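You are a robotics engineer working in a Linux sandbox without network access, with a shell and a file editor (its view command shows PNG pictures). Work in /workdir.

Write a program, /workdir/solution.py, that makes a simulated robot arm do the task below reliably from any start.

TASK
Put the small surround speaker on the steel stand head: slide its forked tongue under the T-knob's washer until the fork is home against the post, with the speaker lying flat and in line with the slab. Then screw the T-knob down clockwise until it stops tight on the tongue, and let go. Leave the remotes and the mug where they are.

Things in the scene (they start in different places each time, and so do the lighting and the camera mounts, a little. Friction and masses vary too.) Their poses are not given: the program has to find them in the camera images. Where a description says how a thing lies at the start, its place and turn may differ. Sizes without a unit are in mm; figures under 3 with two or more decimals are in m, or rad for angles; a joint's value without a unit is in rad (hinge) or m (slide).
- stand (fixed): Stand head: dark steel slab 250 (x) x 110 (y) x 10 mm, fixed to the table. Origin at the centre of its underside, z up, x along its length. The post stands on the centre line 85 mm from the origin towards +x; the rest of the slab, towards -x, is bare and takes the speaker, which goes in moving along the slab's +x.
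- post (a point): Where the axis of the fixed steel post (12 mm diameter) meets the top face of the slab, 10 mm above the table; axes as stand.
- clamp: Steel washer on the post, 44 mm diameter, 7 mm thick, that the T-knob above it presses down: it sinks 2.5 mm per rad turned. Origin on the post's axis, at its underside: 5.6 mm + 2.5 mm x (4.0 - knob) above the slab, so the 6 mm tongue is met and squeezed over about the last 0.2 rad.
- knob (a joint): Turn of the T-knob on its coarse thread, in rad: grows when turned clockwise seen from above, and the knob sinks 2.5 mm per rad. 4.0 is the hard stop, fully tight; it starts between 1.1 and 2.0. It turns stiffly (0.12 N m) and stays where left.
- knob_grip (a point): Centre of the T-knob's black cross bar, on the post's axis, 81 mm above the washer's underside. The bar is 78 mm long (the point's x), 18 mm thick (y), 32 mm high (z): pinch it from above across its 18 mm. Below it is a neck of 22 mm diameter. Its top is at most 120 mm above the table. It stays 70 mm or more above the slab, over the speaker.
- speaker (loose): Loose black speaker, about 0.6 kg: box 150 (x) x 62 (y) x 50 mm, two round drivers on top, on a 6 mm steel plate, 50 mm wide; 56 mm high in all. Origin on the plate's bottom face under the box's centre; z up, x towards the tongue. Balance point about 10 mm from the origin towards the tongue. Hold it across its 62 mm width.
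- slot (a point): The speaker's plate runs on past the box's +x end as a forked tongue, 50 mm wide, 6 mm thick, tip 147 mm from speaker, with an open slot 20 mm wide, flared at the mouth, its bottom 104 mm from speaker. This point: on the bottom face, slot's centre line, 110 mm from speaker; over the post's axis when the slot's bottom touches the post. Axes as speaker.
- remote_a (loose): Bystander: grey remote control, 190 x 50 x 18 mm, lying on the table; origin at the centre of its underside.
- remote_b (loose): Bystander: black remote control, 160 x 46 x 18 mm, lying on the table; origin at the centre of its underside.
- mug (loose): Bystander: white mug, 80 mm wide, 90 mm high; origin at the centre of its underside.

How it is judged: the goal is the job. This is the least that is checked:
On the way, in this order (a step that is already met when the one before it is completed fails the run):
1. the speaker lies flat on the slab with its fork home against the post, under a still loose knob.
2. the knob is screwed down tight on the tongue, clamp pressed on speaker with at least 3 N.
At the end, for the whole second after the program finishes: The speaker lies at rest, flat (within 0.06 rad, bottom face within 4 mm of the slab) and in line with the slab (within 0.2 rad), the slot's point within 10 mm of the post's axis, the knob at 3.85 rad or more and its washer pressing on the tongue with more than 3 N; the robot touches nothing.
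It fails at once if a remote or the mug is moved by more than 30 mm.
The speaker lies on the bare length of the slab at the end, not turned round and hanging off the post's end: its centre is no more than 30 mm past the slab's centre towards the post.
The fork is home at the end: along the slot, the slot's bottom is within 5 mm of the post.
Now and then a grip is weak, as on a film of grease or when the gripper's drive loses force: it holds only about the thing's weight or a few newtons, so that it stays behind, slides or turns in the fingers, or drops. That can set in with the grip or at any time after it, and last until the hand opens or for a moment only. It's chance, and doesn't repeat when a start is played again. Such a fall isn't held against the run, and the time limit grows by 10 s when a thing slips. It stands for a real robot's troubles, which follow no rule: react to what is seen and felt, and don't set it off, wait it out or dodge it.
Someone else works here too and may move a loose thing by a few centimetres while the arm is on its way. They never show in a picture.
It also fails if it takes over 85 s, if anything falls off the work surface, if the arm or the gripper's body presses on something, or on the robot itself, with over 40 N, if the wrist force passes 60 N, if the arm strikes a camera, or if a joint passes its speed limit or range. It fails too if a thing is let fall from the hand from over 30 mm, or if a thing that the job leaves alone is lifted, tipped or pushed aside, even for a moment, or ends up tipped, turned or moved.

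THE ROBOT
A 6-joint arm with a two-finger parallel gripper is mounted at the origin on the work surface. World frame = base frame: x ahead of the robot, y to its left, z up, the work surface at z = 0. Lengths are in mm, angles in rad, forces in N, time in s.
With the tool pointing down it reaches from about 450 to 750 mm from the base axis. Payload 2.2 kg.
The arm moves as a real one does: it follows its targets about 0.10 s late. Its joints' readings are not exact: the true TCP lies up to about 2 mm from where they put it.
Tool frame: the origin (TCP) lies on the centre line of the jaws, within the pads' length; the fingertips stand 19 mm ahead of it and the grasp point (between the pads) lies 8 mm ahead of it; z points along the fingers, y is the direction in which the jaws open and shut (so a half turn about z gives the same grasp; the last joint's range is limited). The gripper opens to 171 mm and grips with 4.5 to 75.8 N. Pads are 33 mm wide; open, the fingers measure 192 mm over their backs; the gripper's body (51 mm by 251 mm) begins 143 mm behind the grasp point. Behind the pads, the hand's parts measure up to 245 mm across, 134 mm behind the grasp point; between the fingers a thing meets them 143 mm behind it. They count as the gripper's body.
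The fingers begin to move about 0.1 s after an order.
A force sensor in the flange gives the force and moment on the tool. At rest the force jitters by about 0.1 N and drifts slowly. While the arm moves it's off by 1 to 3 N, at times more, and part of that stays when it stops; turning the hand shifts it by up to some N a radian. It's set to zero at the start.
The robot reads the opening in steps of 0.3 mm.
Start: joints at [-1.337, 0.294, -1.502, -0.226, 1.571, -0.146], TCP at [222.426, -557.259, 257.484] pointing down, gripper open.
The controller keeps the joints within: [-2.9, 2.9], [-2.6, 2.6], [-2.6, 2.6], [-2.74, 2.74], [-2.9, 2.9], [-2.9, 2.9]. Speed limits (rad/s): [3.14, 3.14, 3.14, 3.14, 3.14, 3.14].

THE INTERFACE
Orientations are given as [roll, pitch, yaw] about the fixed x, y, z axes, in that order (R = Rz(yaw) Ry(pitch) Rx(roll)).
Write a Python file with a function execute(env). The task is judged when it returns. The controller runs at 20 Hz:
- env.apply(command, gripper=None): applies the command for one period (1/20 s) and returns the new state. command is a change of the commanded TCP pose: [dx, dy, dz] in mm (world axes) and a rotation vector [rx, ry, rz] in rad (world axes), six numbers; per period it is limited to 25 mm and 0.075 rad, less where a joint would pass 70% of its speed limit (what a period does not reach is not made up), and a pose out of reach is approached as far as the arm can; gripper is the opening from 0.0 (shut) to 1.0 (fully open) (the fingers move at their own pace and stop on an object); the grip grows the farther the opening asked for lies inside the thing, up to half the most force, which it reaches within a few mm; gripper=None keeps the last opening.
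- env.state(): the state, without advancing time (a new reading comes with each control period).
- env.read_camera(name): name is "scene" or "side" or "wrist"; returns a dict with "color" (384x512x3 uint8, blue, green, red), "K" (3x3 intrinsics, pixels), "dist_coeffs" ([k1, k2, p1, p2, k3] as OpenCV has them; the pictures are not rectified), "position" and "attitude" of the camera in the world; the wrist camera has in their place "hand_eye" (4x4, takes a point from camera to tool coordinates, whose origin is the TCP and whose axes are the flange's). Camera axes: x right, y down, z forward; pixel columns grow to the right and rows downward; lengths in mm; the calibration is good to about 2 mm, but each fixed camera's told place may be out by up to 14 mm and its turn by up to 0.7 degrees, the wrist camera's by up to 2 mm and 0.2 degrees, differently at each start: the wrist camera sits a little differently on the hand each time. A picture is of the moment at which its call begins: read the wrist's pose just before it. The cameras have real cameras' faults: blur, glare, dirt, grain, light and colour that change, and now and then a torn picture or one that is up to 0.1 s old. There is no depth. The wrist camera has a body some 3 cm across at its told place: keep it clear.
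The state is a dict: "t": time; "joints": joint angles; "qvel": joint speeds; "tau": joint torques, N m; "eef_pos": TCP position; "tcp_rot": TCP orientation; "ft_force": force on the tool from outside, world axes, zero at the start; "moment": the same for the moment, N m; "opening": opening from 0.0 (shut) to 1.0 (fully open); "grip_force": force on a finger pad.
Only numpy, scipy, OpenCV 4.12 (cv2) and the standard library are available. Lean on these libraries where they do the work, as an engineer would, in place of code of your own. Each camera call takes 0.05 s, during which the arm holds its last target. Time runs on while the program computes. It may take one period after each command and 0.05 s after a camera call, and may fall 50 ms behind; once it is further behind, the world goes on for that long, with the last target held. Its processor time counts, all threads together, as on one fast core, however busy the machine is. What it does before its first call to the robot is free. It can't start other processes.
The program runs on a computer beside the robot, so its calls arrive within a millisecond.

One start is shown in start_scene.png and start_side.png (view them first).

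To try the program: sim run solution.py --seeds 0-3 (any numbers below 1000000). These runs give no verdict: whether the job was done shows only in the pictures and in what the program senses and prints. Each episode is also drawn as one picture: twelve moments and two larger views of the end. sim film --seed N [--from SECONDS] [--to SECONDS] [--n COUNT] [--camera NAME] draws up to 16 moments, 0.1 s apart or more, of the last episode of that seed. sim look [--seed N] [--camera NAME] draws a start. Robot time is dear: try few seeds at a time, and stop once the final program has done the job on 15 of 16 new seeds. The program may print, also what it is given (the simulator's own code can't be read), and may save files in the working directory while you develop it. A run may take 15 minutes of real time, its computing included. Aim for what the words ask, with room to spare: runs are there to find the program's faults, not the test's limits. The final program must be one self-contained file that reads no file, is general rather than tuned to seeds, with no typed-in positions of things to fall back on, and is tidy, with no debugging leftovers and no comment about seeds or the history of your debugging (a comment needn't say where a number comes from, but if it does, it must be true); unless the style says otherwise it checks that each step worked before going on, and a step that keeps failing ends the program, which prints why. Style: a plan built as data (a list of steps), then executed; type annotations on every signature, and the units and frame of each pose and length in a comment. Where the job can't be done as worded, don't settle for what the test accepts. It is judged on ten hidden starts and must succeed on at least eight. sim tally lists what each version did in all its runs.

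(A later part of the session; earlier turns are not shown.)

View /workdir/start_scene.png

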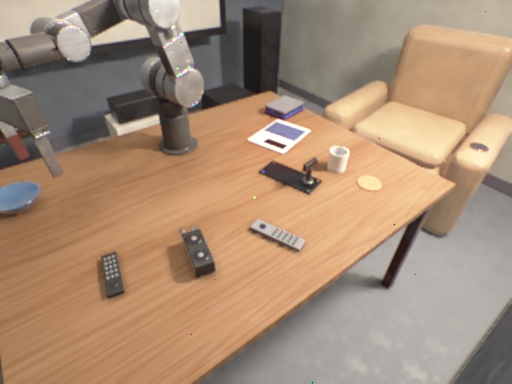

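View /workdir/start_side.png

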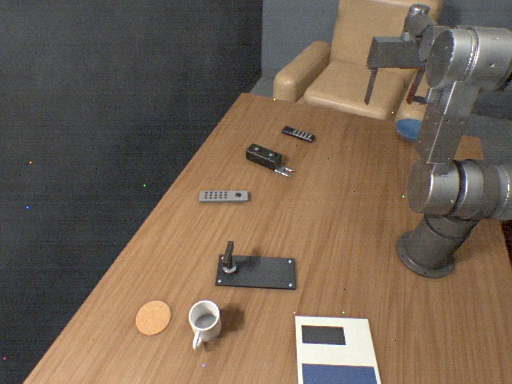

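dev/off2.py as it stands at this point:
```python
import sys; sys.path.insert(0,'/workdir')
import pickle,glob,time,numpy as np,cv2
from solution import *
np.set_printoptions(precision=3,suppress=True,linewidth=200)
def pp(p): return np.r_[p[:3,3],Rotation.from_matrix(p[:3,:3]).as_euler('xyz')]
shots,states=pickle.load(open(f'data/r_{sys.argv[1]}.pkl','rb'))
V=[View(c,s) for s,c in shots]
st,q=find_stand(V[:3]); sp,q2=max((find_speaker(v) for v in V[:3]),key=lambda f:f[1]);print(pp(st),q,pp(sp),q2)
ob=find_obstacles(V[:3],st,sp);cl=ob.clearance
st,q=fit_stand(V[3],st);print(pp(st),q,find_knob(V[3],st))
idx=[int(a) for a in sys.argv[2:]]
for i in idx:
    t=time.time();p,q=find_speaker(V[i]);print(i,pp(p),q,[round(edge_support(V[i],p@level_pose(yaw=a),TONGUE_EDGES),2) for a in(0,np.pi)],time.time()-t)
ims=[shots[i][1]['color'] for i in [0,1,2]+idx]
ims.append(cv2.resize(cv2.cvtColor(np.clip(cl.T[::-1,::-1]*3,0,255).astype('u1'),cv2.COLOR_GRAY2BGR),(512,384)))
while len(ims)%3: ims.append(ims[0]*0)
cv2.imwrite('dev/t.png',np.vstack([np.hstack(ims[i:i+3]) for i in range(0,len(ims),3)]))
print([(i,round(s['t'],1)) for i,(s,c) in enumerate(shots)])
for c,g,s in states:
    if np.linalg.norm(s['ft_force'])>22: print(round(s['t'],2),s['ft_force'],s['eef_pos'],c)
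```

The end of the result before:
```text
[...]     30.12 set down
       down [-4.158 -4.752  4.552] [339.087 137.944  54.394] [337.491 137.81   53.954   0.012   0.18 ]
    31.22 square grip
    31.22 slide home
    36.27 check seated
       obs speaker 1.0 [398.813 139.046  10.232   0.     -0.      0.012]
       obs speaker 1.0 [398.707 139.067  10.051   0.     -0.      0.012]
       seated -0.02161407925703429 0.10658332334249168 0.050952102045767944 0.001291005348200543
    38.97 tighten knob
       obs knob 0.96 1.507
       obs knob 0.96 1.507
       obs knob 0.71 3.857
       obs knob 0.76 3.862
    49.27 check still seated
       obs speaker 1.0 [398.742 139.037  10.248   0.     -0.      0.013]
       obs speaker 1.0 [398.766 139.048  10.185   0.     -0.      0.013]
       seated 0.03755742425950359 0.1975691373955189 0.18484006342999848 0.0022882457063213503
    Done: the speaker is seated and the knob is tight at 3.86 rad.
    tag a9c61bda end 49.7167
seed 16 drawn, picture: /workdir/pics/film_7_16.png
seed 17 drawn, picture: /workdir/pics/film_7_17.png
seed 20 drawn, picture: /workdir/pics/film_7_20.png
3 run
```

```bash
cd /workdir; grep -E "^seed| hold" dev/log.txt | awk '/seed/{print} /hold/{printf "%s:%s/%s ", $2,$3,$4}'; echo; grep -E "^seed| turn " dev/log.txt | awk '/seed/{print} $2>3.76{print}'; grep -E " slide " dev/log.txt | awk 'NR%6==0' | head -48; python3 dev/off2.py a9c61bda 13 14 15 16 17
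```

View /workdir/dev/t.png

```text
seed 16: ran (41.33 s, 0.38 s of it while the program computed)
15.04:1.0/0.19 15.14:1.0/0.12 15.49:1.0/0.11 15.94:1.0/0.15 16.44:1.0/0.22 16.94:1.0/0.29 17.44:1.0/0.42 17.94:1.0/0.31 18.44:1.0/0.34 18.94:1.0/0.51 19.44:1.0/0.37 19.94:1.0/0.27 20.44:1.0/0.44 20.94:1.0/0.26 21.44:1.0/0.24 22.49:1.0/0.23 seed 17: ran (45.0 s, 0.4 s of it while the program computed)
17.65:1.0/0.15 17.85:1.0/0.35 18.1:1.0/0.13 18.6:1.0/0.51 19.1:1.0/0.43 19.6:1.0/0.67 20.1:1.0/0.9 20.6:1.0/0.26 21.1:1.0/0.43 21.6:1.0/0.24 22.1:1.0/0.14 22.6:1.0/0.13 23.1:1.0/0.73 23.85:1.0/0.48 24.85:1.0/0.43 seed 20: ran (51.08 s, 0.47 s of it while the program computed)
15.71:1.0/0.21 15.91:1.0/0.28 16.16:1.0/0.73 16.66:1.0/2.75 16.71:1.0/2.98 26.12:1.0/0.56 26.32:1.0/0.72 26.62:1.0/0.48 27.12:1.0/0.16 27.62:1.0/0.67 28.12:1.0/0.76 28.62:1.0/0.47 29.12:1.0/0.77 29.62:1.0/0.95 30.12:1.0/0.59 31.22:1.0/0.5 seed 16 drawn, picture: /workdir/pics/film_7_16.png
seed 17 drawn, picture: /workdir/pics/film_7_17.png
seed 20 drawn, picture: /workdir/pics/film_7_20.png

seed 16: ran (41.33 s, 0.38 s of it while the program computed)
       turn 3.771 3.705 -0.012 [ 4.1 -5.4 -4.1] 17.8 37.7
       turn 3.797 3.74 -0.006 [ 3.5 -6.2 -3.8] 17.8 37.7
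       turn 3.818 3.769 -0.02 [ 3.9 -5.5 -4. ] 17.8 37.7
       turn 3.836 3.795 -0.015 [ 4.  -6.  -3.7] 17.8 37.7
       turn 3.852 3.816 -0.015 [ 4.3 -6.1 -4.3] 17.8 37.7
       turn 3.865 3.835 -0.008 [ 3.7 -5.8 -4.3] 17.8 37.8
       turn 3.878 3.85 0.044 [ 3.7 -6.3 -4. ] 17.8 37.8
       turn 3.89 3.863 0.172 [ 4.4 -6.4 -3.9] 17.8 37.8
       turn 3.903 3.876 0.278 [ 4.  -5.9 -3.7] 17.8 37.8
       turn 3.915 3.888 0.4 [ 4.8 -6.4 -4.3] 17.8 37.8
       turn 3.928 3.9 0.504 [ 4.6 -5.7 -4.1] 17.8 37.8
       turn 3.94 3.912 0.613 [ 4.4 -6.5 -4. ] 17.8 37.9
       turn 3.953 3.923 0.716 [ 4.  -6.1 -3.8] 17.8 37.9
       turn 3.965 3.935 0.81 [ 4.2 -5.8 -3.3] 17.8 37.9
       turn 3.978 3.947 0.925 [ 3.8 -6.2 -3.7] 17.8 38.0
seed 17: ran (45.0 s, 0.4 s of it while the program computed)
       turn 3.778 3.715 0.275 [-3.8  4.7  2.4] 17.8 37.9
       turn 3.802 3.749 0.273 [-3.5  4.7  2.5] 17.8 37.9
       turn 3.823 3.777 0.264 [-3.6  5.3  2.7] 17.8 37.9
       turn 3.84 3.802 0.27 [-3.2  5.6  2.2] 17.8 37.9
       turn 3.855 3.822 0.259 [-3.2  5.3  2.3] 17.8 37.9
       turn 3.868 3.84 0.277 [-3.2  5.   2.3] 17.8 37.9
       turn 3.881 3.854 0.404 [-3.1  5.   2.6] 17.8 37.9
       turn 3.893 3.867 0.522 [-3.7  4.9  3.2] 17.8 37.9
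       turn 3.906 3.88 0.655 [-3.5  4.7  3.9] 17.8 37.9
       turn 3.918 3.892 0.776 [-3.7  5.1  3.8] 17.8 37.9
       turn 3.931 3.905 0.89 [-4.1  5.2  4.4] 17.8 37.9
       turn 3.943 3.917 0.977 [-4.3  5.4  4.2] 17.8 37.9
seed 20: ran (51.08 s, 0.47 s of it while the program computed)
       turn 3.784 3.723 0.368 [ 1.2  8.9 -2.6] 17.8 37.7
       turn 3.807 3.756 0.362 [ 1.   9.6 -3.1] 17.8 37.7
       turn 3.827 3.784 0.368 [ 1.4  9.4 -2.8] 17.8 37.7
       turn 3.844 3.807 0.364 [ 1.3  9.1 -2.3] 17.8 37.7
       turn 3.858 3.827 0.379 [-0.1  8.7 -1.2] 17.8 37.7
       turn 3.871 3.844 0.421 [ 0.5  8.6 -1.7] 17.8 37.7
       turn 3.883 3.858 0.509 [ 0.9  8.3 -1.2] 17.8 37.8
       turn 3.896 3.871 0.631 [ 1.1  8.  -1.2] 17.8 37.8
       turn 3.908 3.883 0.744 [ 1.7  7.2 -0.6] 17.8 37.8
       turn 3.921 3.895 0.844 [ 1.7  7.8 -0.1] 17.8 37.8
       turn 3.933 3.907 0.955 [ 1.4  7.6 -0.5] 17.8 37.8
seed 16 drawn, picture: /workdir/pics/film_7_16.png
seed 16 drawn, picture: /workdir/pics/film_7_16.png
seed 17 drawn, picture: /workdir/pics/film_7_17.png
seed 17 drawn, picture: /workdir/pics/film_7_17.png
seed 20 drawn, picture: /workdir/pics/film_7_20.png
seed 20 drawn, picture: /workdir/pics/film_7_20.png
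       slide 71.4 [-71.4  -0.1   1.5] [-2.3 -0.2  2. ]
       slide 65.4 [-65.4  -0.2   1.6] [-1.4 -0.7  0.9]
       slide 59.3 [-59.3  -0.2   1.6] [-1.5 -0.6  1. ]
       slide 53.3 [-53.3  -0.3   1.6] [-1.9  0.   0.8]
       slide 47.2 [-47.2  -0.2   1.6] [-1.9 -0.3  1.5]
       slide 41.2 [-41.2  -0.2   1.6] [-2.3 -0.1  0.7]
       slide 35.2 [-35.2  -0.3   1.6] [-1.9 -0.1  1.2]
       slide 29.2 [-29.2  -0.2   1.7] [-2.  -0.3  1.5]
       slide 23.2 [-23.2  -0.2   1.7] [-2.6 -0.4  1.7]
       slide 17.2 [-17.2  -0.2   1.7] [-2.1 -0.2  2.2]
       slide 11.1 [-11.1  -0.2   1.7] [-2.2 -0.3  2.2]
       slide 5.5 [-5.5 -0.2  1.7] [-1.4  0.1  2.4]
       slide 3.1 [-3.1 -0.2  1.7] [-2.3 -0.   2.5]
       slide 1.2 [-1.2 -0.2  1.7] [-1.7 -0.   3.1]
       slide -0.4 [ 0.4 -0.2  1.7] [-7.1 -0.9  8.8]
       slide 71.3 [-71.3  -0.4   1.9] [-1.7  0.1  0.7]
       slide 65.4 [-65.4  -0.6   2. ] [-1.5 -0.  -0.5]
       slide 59.2 [-59.2  -0.6   2.1] [-1.3 -0.3 -0.8]
       slide 53.2 [-53.2  -0.7   2.1] [-1.1  0.3 -1.3]
       slide 47.1 [-47.1  -0.7   2.1] [-1.2  0.2 -0.7]
       slide 41.1 [-41.1  -0.6   2.1] [-0.9  0.4 -1.1]
       slide 35.1 [-35.1  -0.6   2.1] [-1.2 -0.1 -1.2]
       slide 29.1 [-29.1  -0.6   2.1] [-1.3  0.2 -1.2]
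       slide 23.1 [-23.1  -0.6   2.1] [-1.1 -0.3 -0.5]
       slide 17.1 [-17.1  -0.6   2.1] [-1.4 -0.2 -1. ]
       slide 11.1 [-11.1  -0.6   2.1] [-1.6  0.  -1.2]
       slide 5.5 [-5.5 -0.6  2.1] [-1.   0.2 -1. ]
       slide 3.0 [-3.  -0.6  2.2] [-1.1  0.1 -0.9]
       slide 1.2 [-1.2 -0.6  2.2] [-1.   0.1 -1. ]
       slide -0.1 [ 0.1 -0.7  2. ] [-6.8  1.   3.4]
       slide 71.9 [-71.9  -0.    0.8] [-1.2 -0.2 -0.2]
       slide 66.6 [-66.6   0.3   1. ] [-1.1  0.5 -2.4]
       slide 60.4 [-60.4   0.1   1. ] [-0.9  0.7 -3.2]
       slide 54.3 [-54.3   0.1   1.1] [-1.   0.7 -3.1]
       slide 48.2 [-48.2   0.    1.1] [-1.2  0.6 -3.1]
       slide 42.2 [-42.2   0.    1.1] [-1.2  0.6 -3. ]
       slide 36.2 [-36.2   0.    1.1] [-1.2  0.1 -3.2]
       slide 30.2 [-30.2   0.    1.1] [-0.8 -0.3 -2.6]
       slide 24.2 [-24.2   0.    1.1] [-0.7  0.1 -3.2]
       slide 18.2 [-18.2   0.    1.1] [-1.5  0.4 -3. ]
       slide 12.1 [-12.1   0.    1.1] [-1.2  0.4 -2.7]
       slide 6.3 [-6.3  0.   1.1] [-1.   0.1 -2.7]
       slide 3.4 [-3.4  0.   1.1] [-1.2  0.1 -2.5]
       slide 1.5 [-1.5  0.   1.1] [-0.8  0.4 -2.8]
       slide -0.3 [0.3 0.  1.1] [-0.6 -0.  -2.7]
       slide -1.3 [1.3 0.  0.9] [-9.8 -0.2  7.5]
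[423.233 140.247   0.      0.     -0.      0.01 ] 0.8902439024390244 [498.598 -69.794   2.902  -0.01   -0.012  -1.974] 1.0
   mug 0.5750420093536377 522.0 464.0
[424.141 139.42    0.      0.     -0.      0.011] 0.8170731707317073 (np.float64(1.504982903787171), 0.9444444444444444)
13 [479.844 -53.469   2.584   0.004   0.003  -1.978] 1.0 [1.0, 0.07] 0.01673746109008789
14 [480.013 -53.52    2.023   0.006   0.002  -1.978] 1.0 [1.0, 0.06] 0.019980192184448242
15 [479.981 -53.511   1.426   0.005  -0.002  -1.978] 1.0 [1.0, 0.08] 0.020206451416015625
16 [478.156 -53.512  18.953   0.006  -0.003  -1.981] 1.0 [1.0, 0.06] 0.015337705612182617
17 [0. 0. 0. 0. 0. 0.] 0.0 [0.0, 0.0] 0.007283210754394531
[(0, 2.6), (1, 4.3), (2, 6.0), (3, 8.2), (4, 8.3), (5, 8.3), (6, 8.4), (7, 11.1), (8, 11.1), (9, 11.2), (10, 12.6), (11, 12.6), (12, 14.6), (13, 14.7), (14, 15.2), (15, 15.2), (16, 15.7), (17, 15.9), (18, 16.1), (19, 16.6), (20, 16.7), (21, 21.8), (22, 21.9), (23, 21.9), (24, 23.3), (25, 23.4), (26, 25.0), (27, 25.1), (28, 25.6), (29, 25.6), (30, 26.1), (31, 26.3), (32, 26.6), (33, 27.1), (34, 27.6), (35, 28.1), (36, 28.6), (37, 29.1), (38, 29.6), (39, 30.1), (40, 31.2), (41, 38.9), (42, 38.9), (43, 39.3), (44, 39.3), (45, 49.2), (46, 49.2), (47, 49.6), (48, 49.7)]
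36.87 [-20.141  -5.646  18.293] [409.84  138.663  54.525] [0.    0.    0.933 0.    0.    0.   ]
36.92 [-20.148  -5.583  18.429] [409.87  138.666  54.545] [0. 0. 0. 0. 0. 0.]
36.97 [-17.323  -5.328  13.347] [409.818 138.685  54.517] [0. 0. 0. 0. 0. 0.]
```

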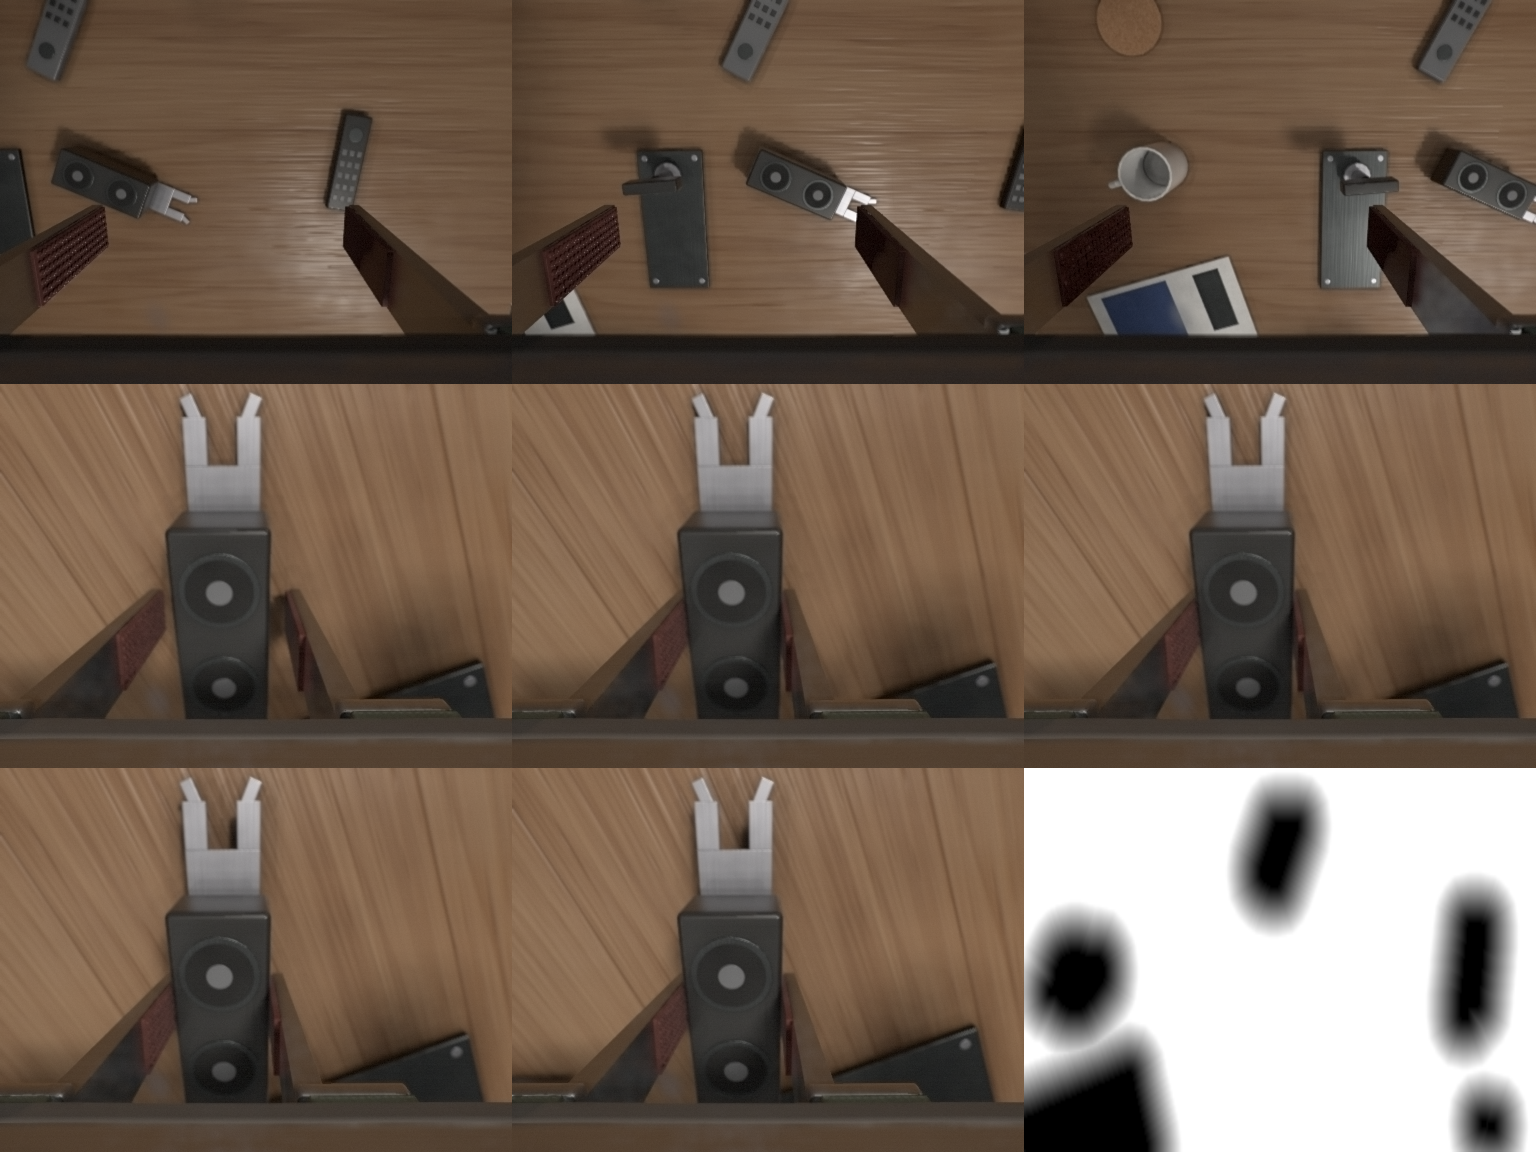

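```bash
cd /workdir; python3 dev/off2.py a9c61bda 18 19 20 36 45 >/dev/null; cp dev/t.png dev/t2.png; cp solution.py dev/exp.py; cat >> dev/exp.py <<'E'

def execute(env):
    import builtins
    global print
    P=builtins.print; print=lambda *a:None
    np.set_printoptions(precision=3,suppress=True)
    job=Job(Robot(env)); robot=job.robot
    for st in PLAN[:9]: st.run(job)
    def meas(tag):
        go_over_stand(job); k=[find_knob(robot.look(),job.stand)[0] for _ in range(6)]; job.knob=float(np.median(k)); P(tag,round(robot.state['t'],1),np.round(k,3),job.knob)
    meas('start')
    for T,unwind in ((1.9,True),(1.9,False),(0.5,True)):
        bar = bar_pose(job.stand, job.knob)
        grips = [hand_over(bar, 0.0, bar[2, 3] + 8.0, turn) for turn in (0.0, np.pi)]
        hand = min((grip for grip in grips if reachable(grip)), key=lambda grip: arm_posture(grip)[1])
        robot.move(np.r_[hand[:2], TRAVEL_Z, hand[3:]], opening=KNOB_OPENING); robot.set_fingers(KNOB_OPENING); robot.settle(); robot.lower(hand[2],70,10)
        free, m0 = robot.wait(0.2), robot.state["moment"][2]; robot.set_fingers(0.0); rate=0;L=[]
        ang=lambda: job.knob + wrap(hand[3] - robot.state["tcp_rot"][2] - 2) + 2
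        while True:
            knob = job.knob + hand[3] - robot.target[3]; tq=robot.state["moment"][2]-m0
            if knob>3.78:L.append((round(ang(),3),round(tq,2),round(robot.opening,1)))
            if tq>T or knob>4.2: break
            rate = min(rate + 0.15, 1.1, max(3.0 * (KNOB_CONTACT + 0.1 - knob), 0.25)); turn = rate * PERIOD
            robot.step(robot.target + np.r_[give_way(robot.force - free, 4.0) - (0.0, 0.0, KNOB_PITCH * turn), -turn, 0.0])
        P(' '.join(f'{a}/{b}/{c}' for a,b,c in L));L=[]
        if unwind:
            while ang()>3.885:
                robot.step(robot.target+(0,0,0.02,0.01,0)); L.append((round(ang(),3),round(robot.state["moment"][2]-m0,2)))
            for _ in range(5): robot.wait(.05); L.append((round(ang(),3),round(robot.state["moment"][2]-m0,2)))
            P('unwind',' '.join(f'{a}/{b}' for a,b in L))
        let_go(job); meas(f'after {T} {unwind}')
    robot.wait(5); meas('creep')
E
sim run dev/exp.py --seeds 16
```

View /workdir/dev/t2.png

```text
seed 16: ran (70.54 s, 0.24 s of it while the program computed)
  peaks (forces smoothed over 0.04 s; joint_speed as a share of its limit): {'wrist_N': 29.82, 'joint_speed': 0.53}; upsets: ['speaker was moved 20 mm at 9.0 s']
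  printed:
    start 30.3 [1.831 1.877 1.83  1.871 1.879 1.868] 1.8693872454432707
    3.742/-0.01/17.8 3.771/0.01/17.8 3.796/-0.0/17.8 3.817/-0.01/17.8 3.836/-0.0/17.8 3.851/0.04/17.8 3.864/0.18/17.8 3.877/0.3/17.8 3.889/0.4/17.8 3.901/0.52/17.8 3.913/0.62/17.8 3.925/0.74/17.8 3.936/0.85/17.8 3.948/0.95/17.8 3.96/1.06/17.8 3.972/1.15/17.8 3.984/1.25/18.1 3.996/1.35/18.1 4.008/1.43/18.1 4.02/1.5/18.1 4.034/1.48/18.4 4.048/1.63/18.6 4.063/1.41/18.6 4.074/1.72/18.9 4.088/1.67/19.2 4.101/1.74/19.4 4.113/1.9/19.7 4.126/1.92/20.2
    unwind 4.139/1.82 4.141/1.94 4.137/1.81 4.131/1.62 4.123/1.38 4.114/1.14 4.106/0.89 4.097/0.7 4.089/0.51 4.079/0.4 4.07/0.36 4.06/0.32 4.05/0.28 4.04/0.35 4.03/0.24 4.021/0.22 4.01/0.26 4.001/0.22 3.991/0.24 3.981/0.14 3.971/0.11 3.962/0.09 3.951/0.12 3.942/0.12 3.932/0.02 3.922/-0.01 3.912/-0.01 3.903/-0.07 3.893/-0.09 3.883/-0.14 3.873/-0.16 3.868/-0.18 3.866/-0.19 3.865/-0.2 3.864/-0.18
    after 1.9 True 42.0 [3.849 3.852 3.849 3.852 3.848 3.85 ] 3.8499184254200527
    3.85/-0.02/17.8 3.85/-0.05/17.8 3.852/0.16/17.8 3.86/0.3/17.8 3.87/0.4/17.8 3.882/0.5/17.8 3.893/0.6/17.8 3.905/0.71/17.8 3.917/0.82/17.8 3.929/0.94/17.8 3.94/1.05/17.8 3.952/1.15/17.8 3.964/1.26/17.8 3.976/1.36/17.8 3.988/1.45/18.1 4.0/1.53/18.1 4.012/1.6/18.1 4.024/1.56/18.4 4.036/1.7/18.4 4.05/1.74/18.6 4.065/1.48/18.6 4.077/1.81/18.9 4.09/1.88/19.2 4.104/1.92/19.7
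    after 1.9 False 52.8 [3.854 3.858 3.854 3.856 3.851 3.845] 3.853716384687753
    3.854/-0.01/17.8 3.854/-0.03/17.8 3.856/0.2/17.8 3.863/0.33/17.8 3.874/0.43/17.8 3.886/0.54/17.8
    unwind 3.897/0.65 3.9/0.66 3.897/0.26 3.891/0.09 3.881/0.04 3.872/0.02 3.867/0.0 3.864/-0.01 3.863/-0.02 3.863/-0.01
    after 0.5 True 63.6 [3.853 3.849 3.851 3.847 3.845 3.85 ] 3.849515110095732
    creep 69.2 [3.851 3.848 3.848 3.852 3.838 3.849] 3.8485638119541727
seed 16 drawn, picture: /workdir/pics/film_8_16.png
1 run
```

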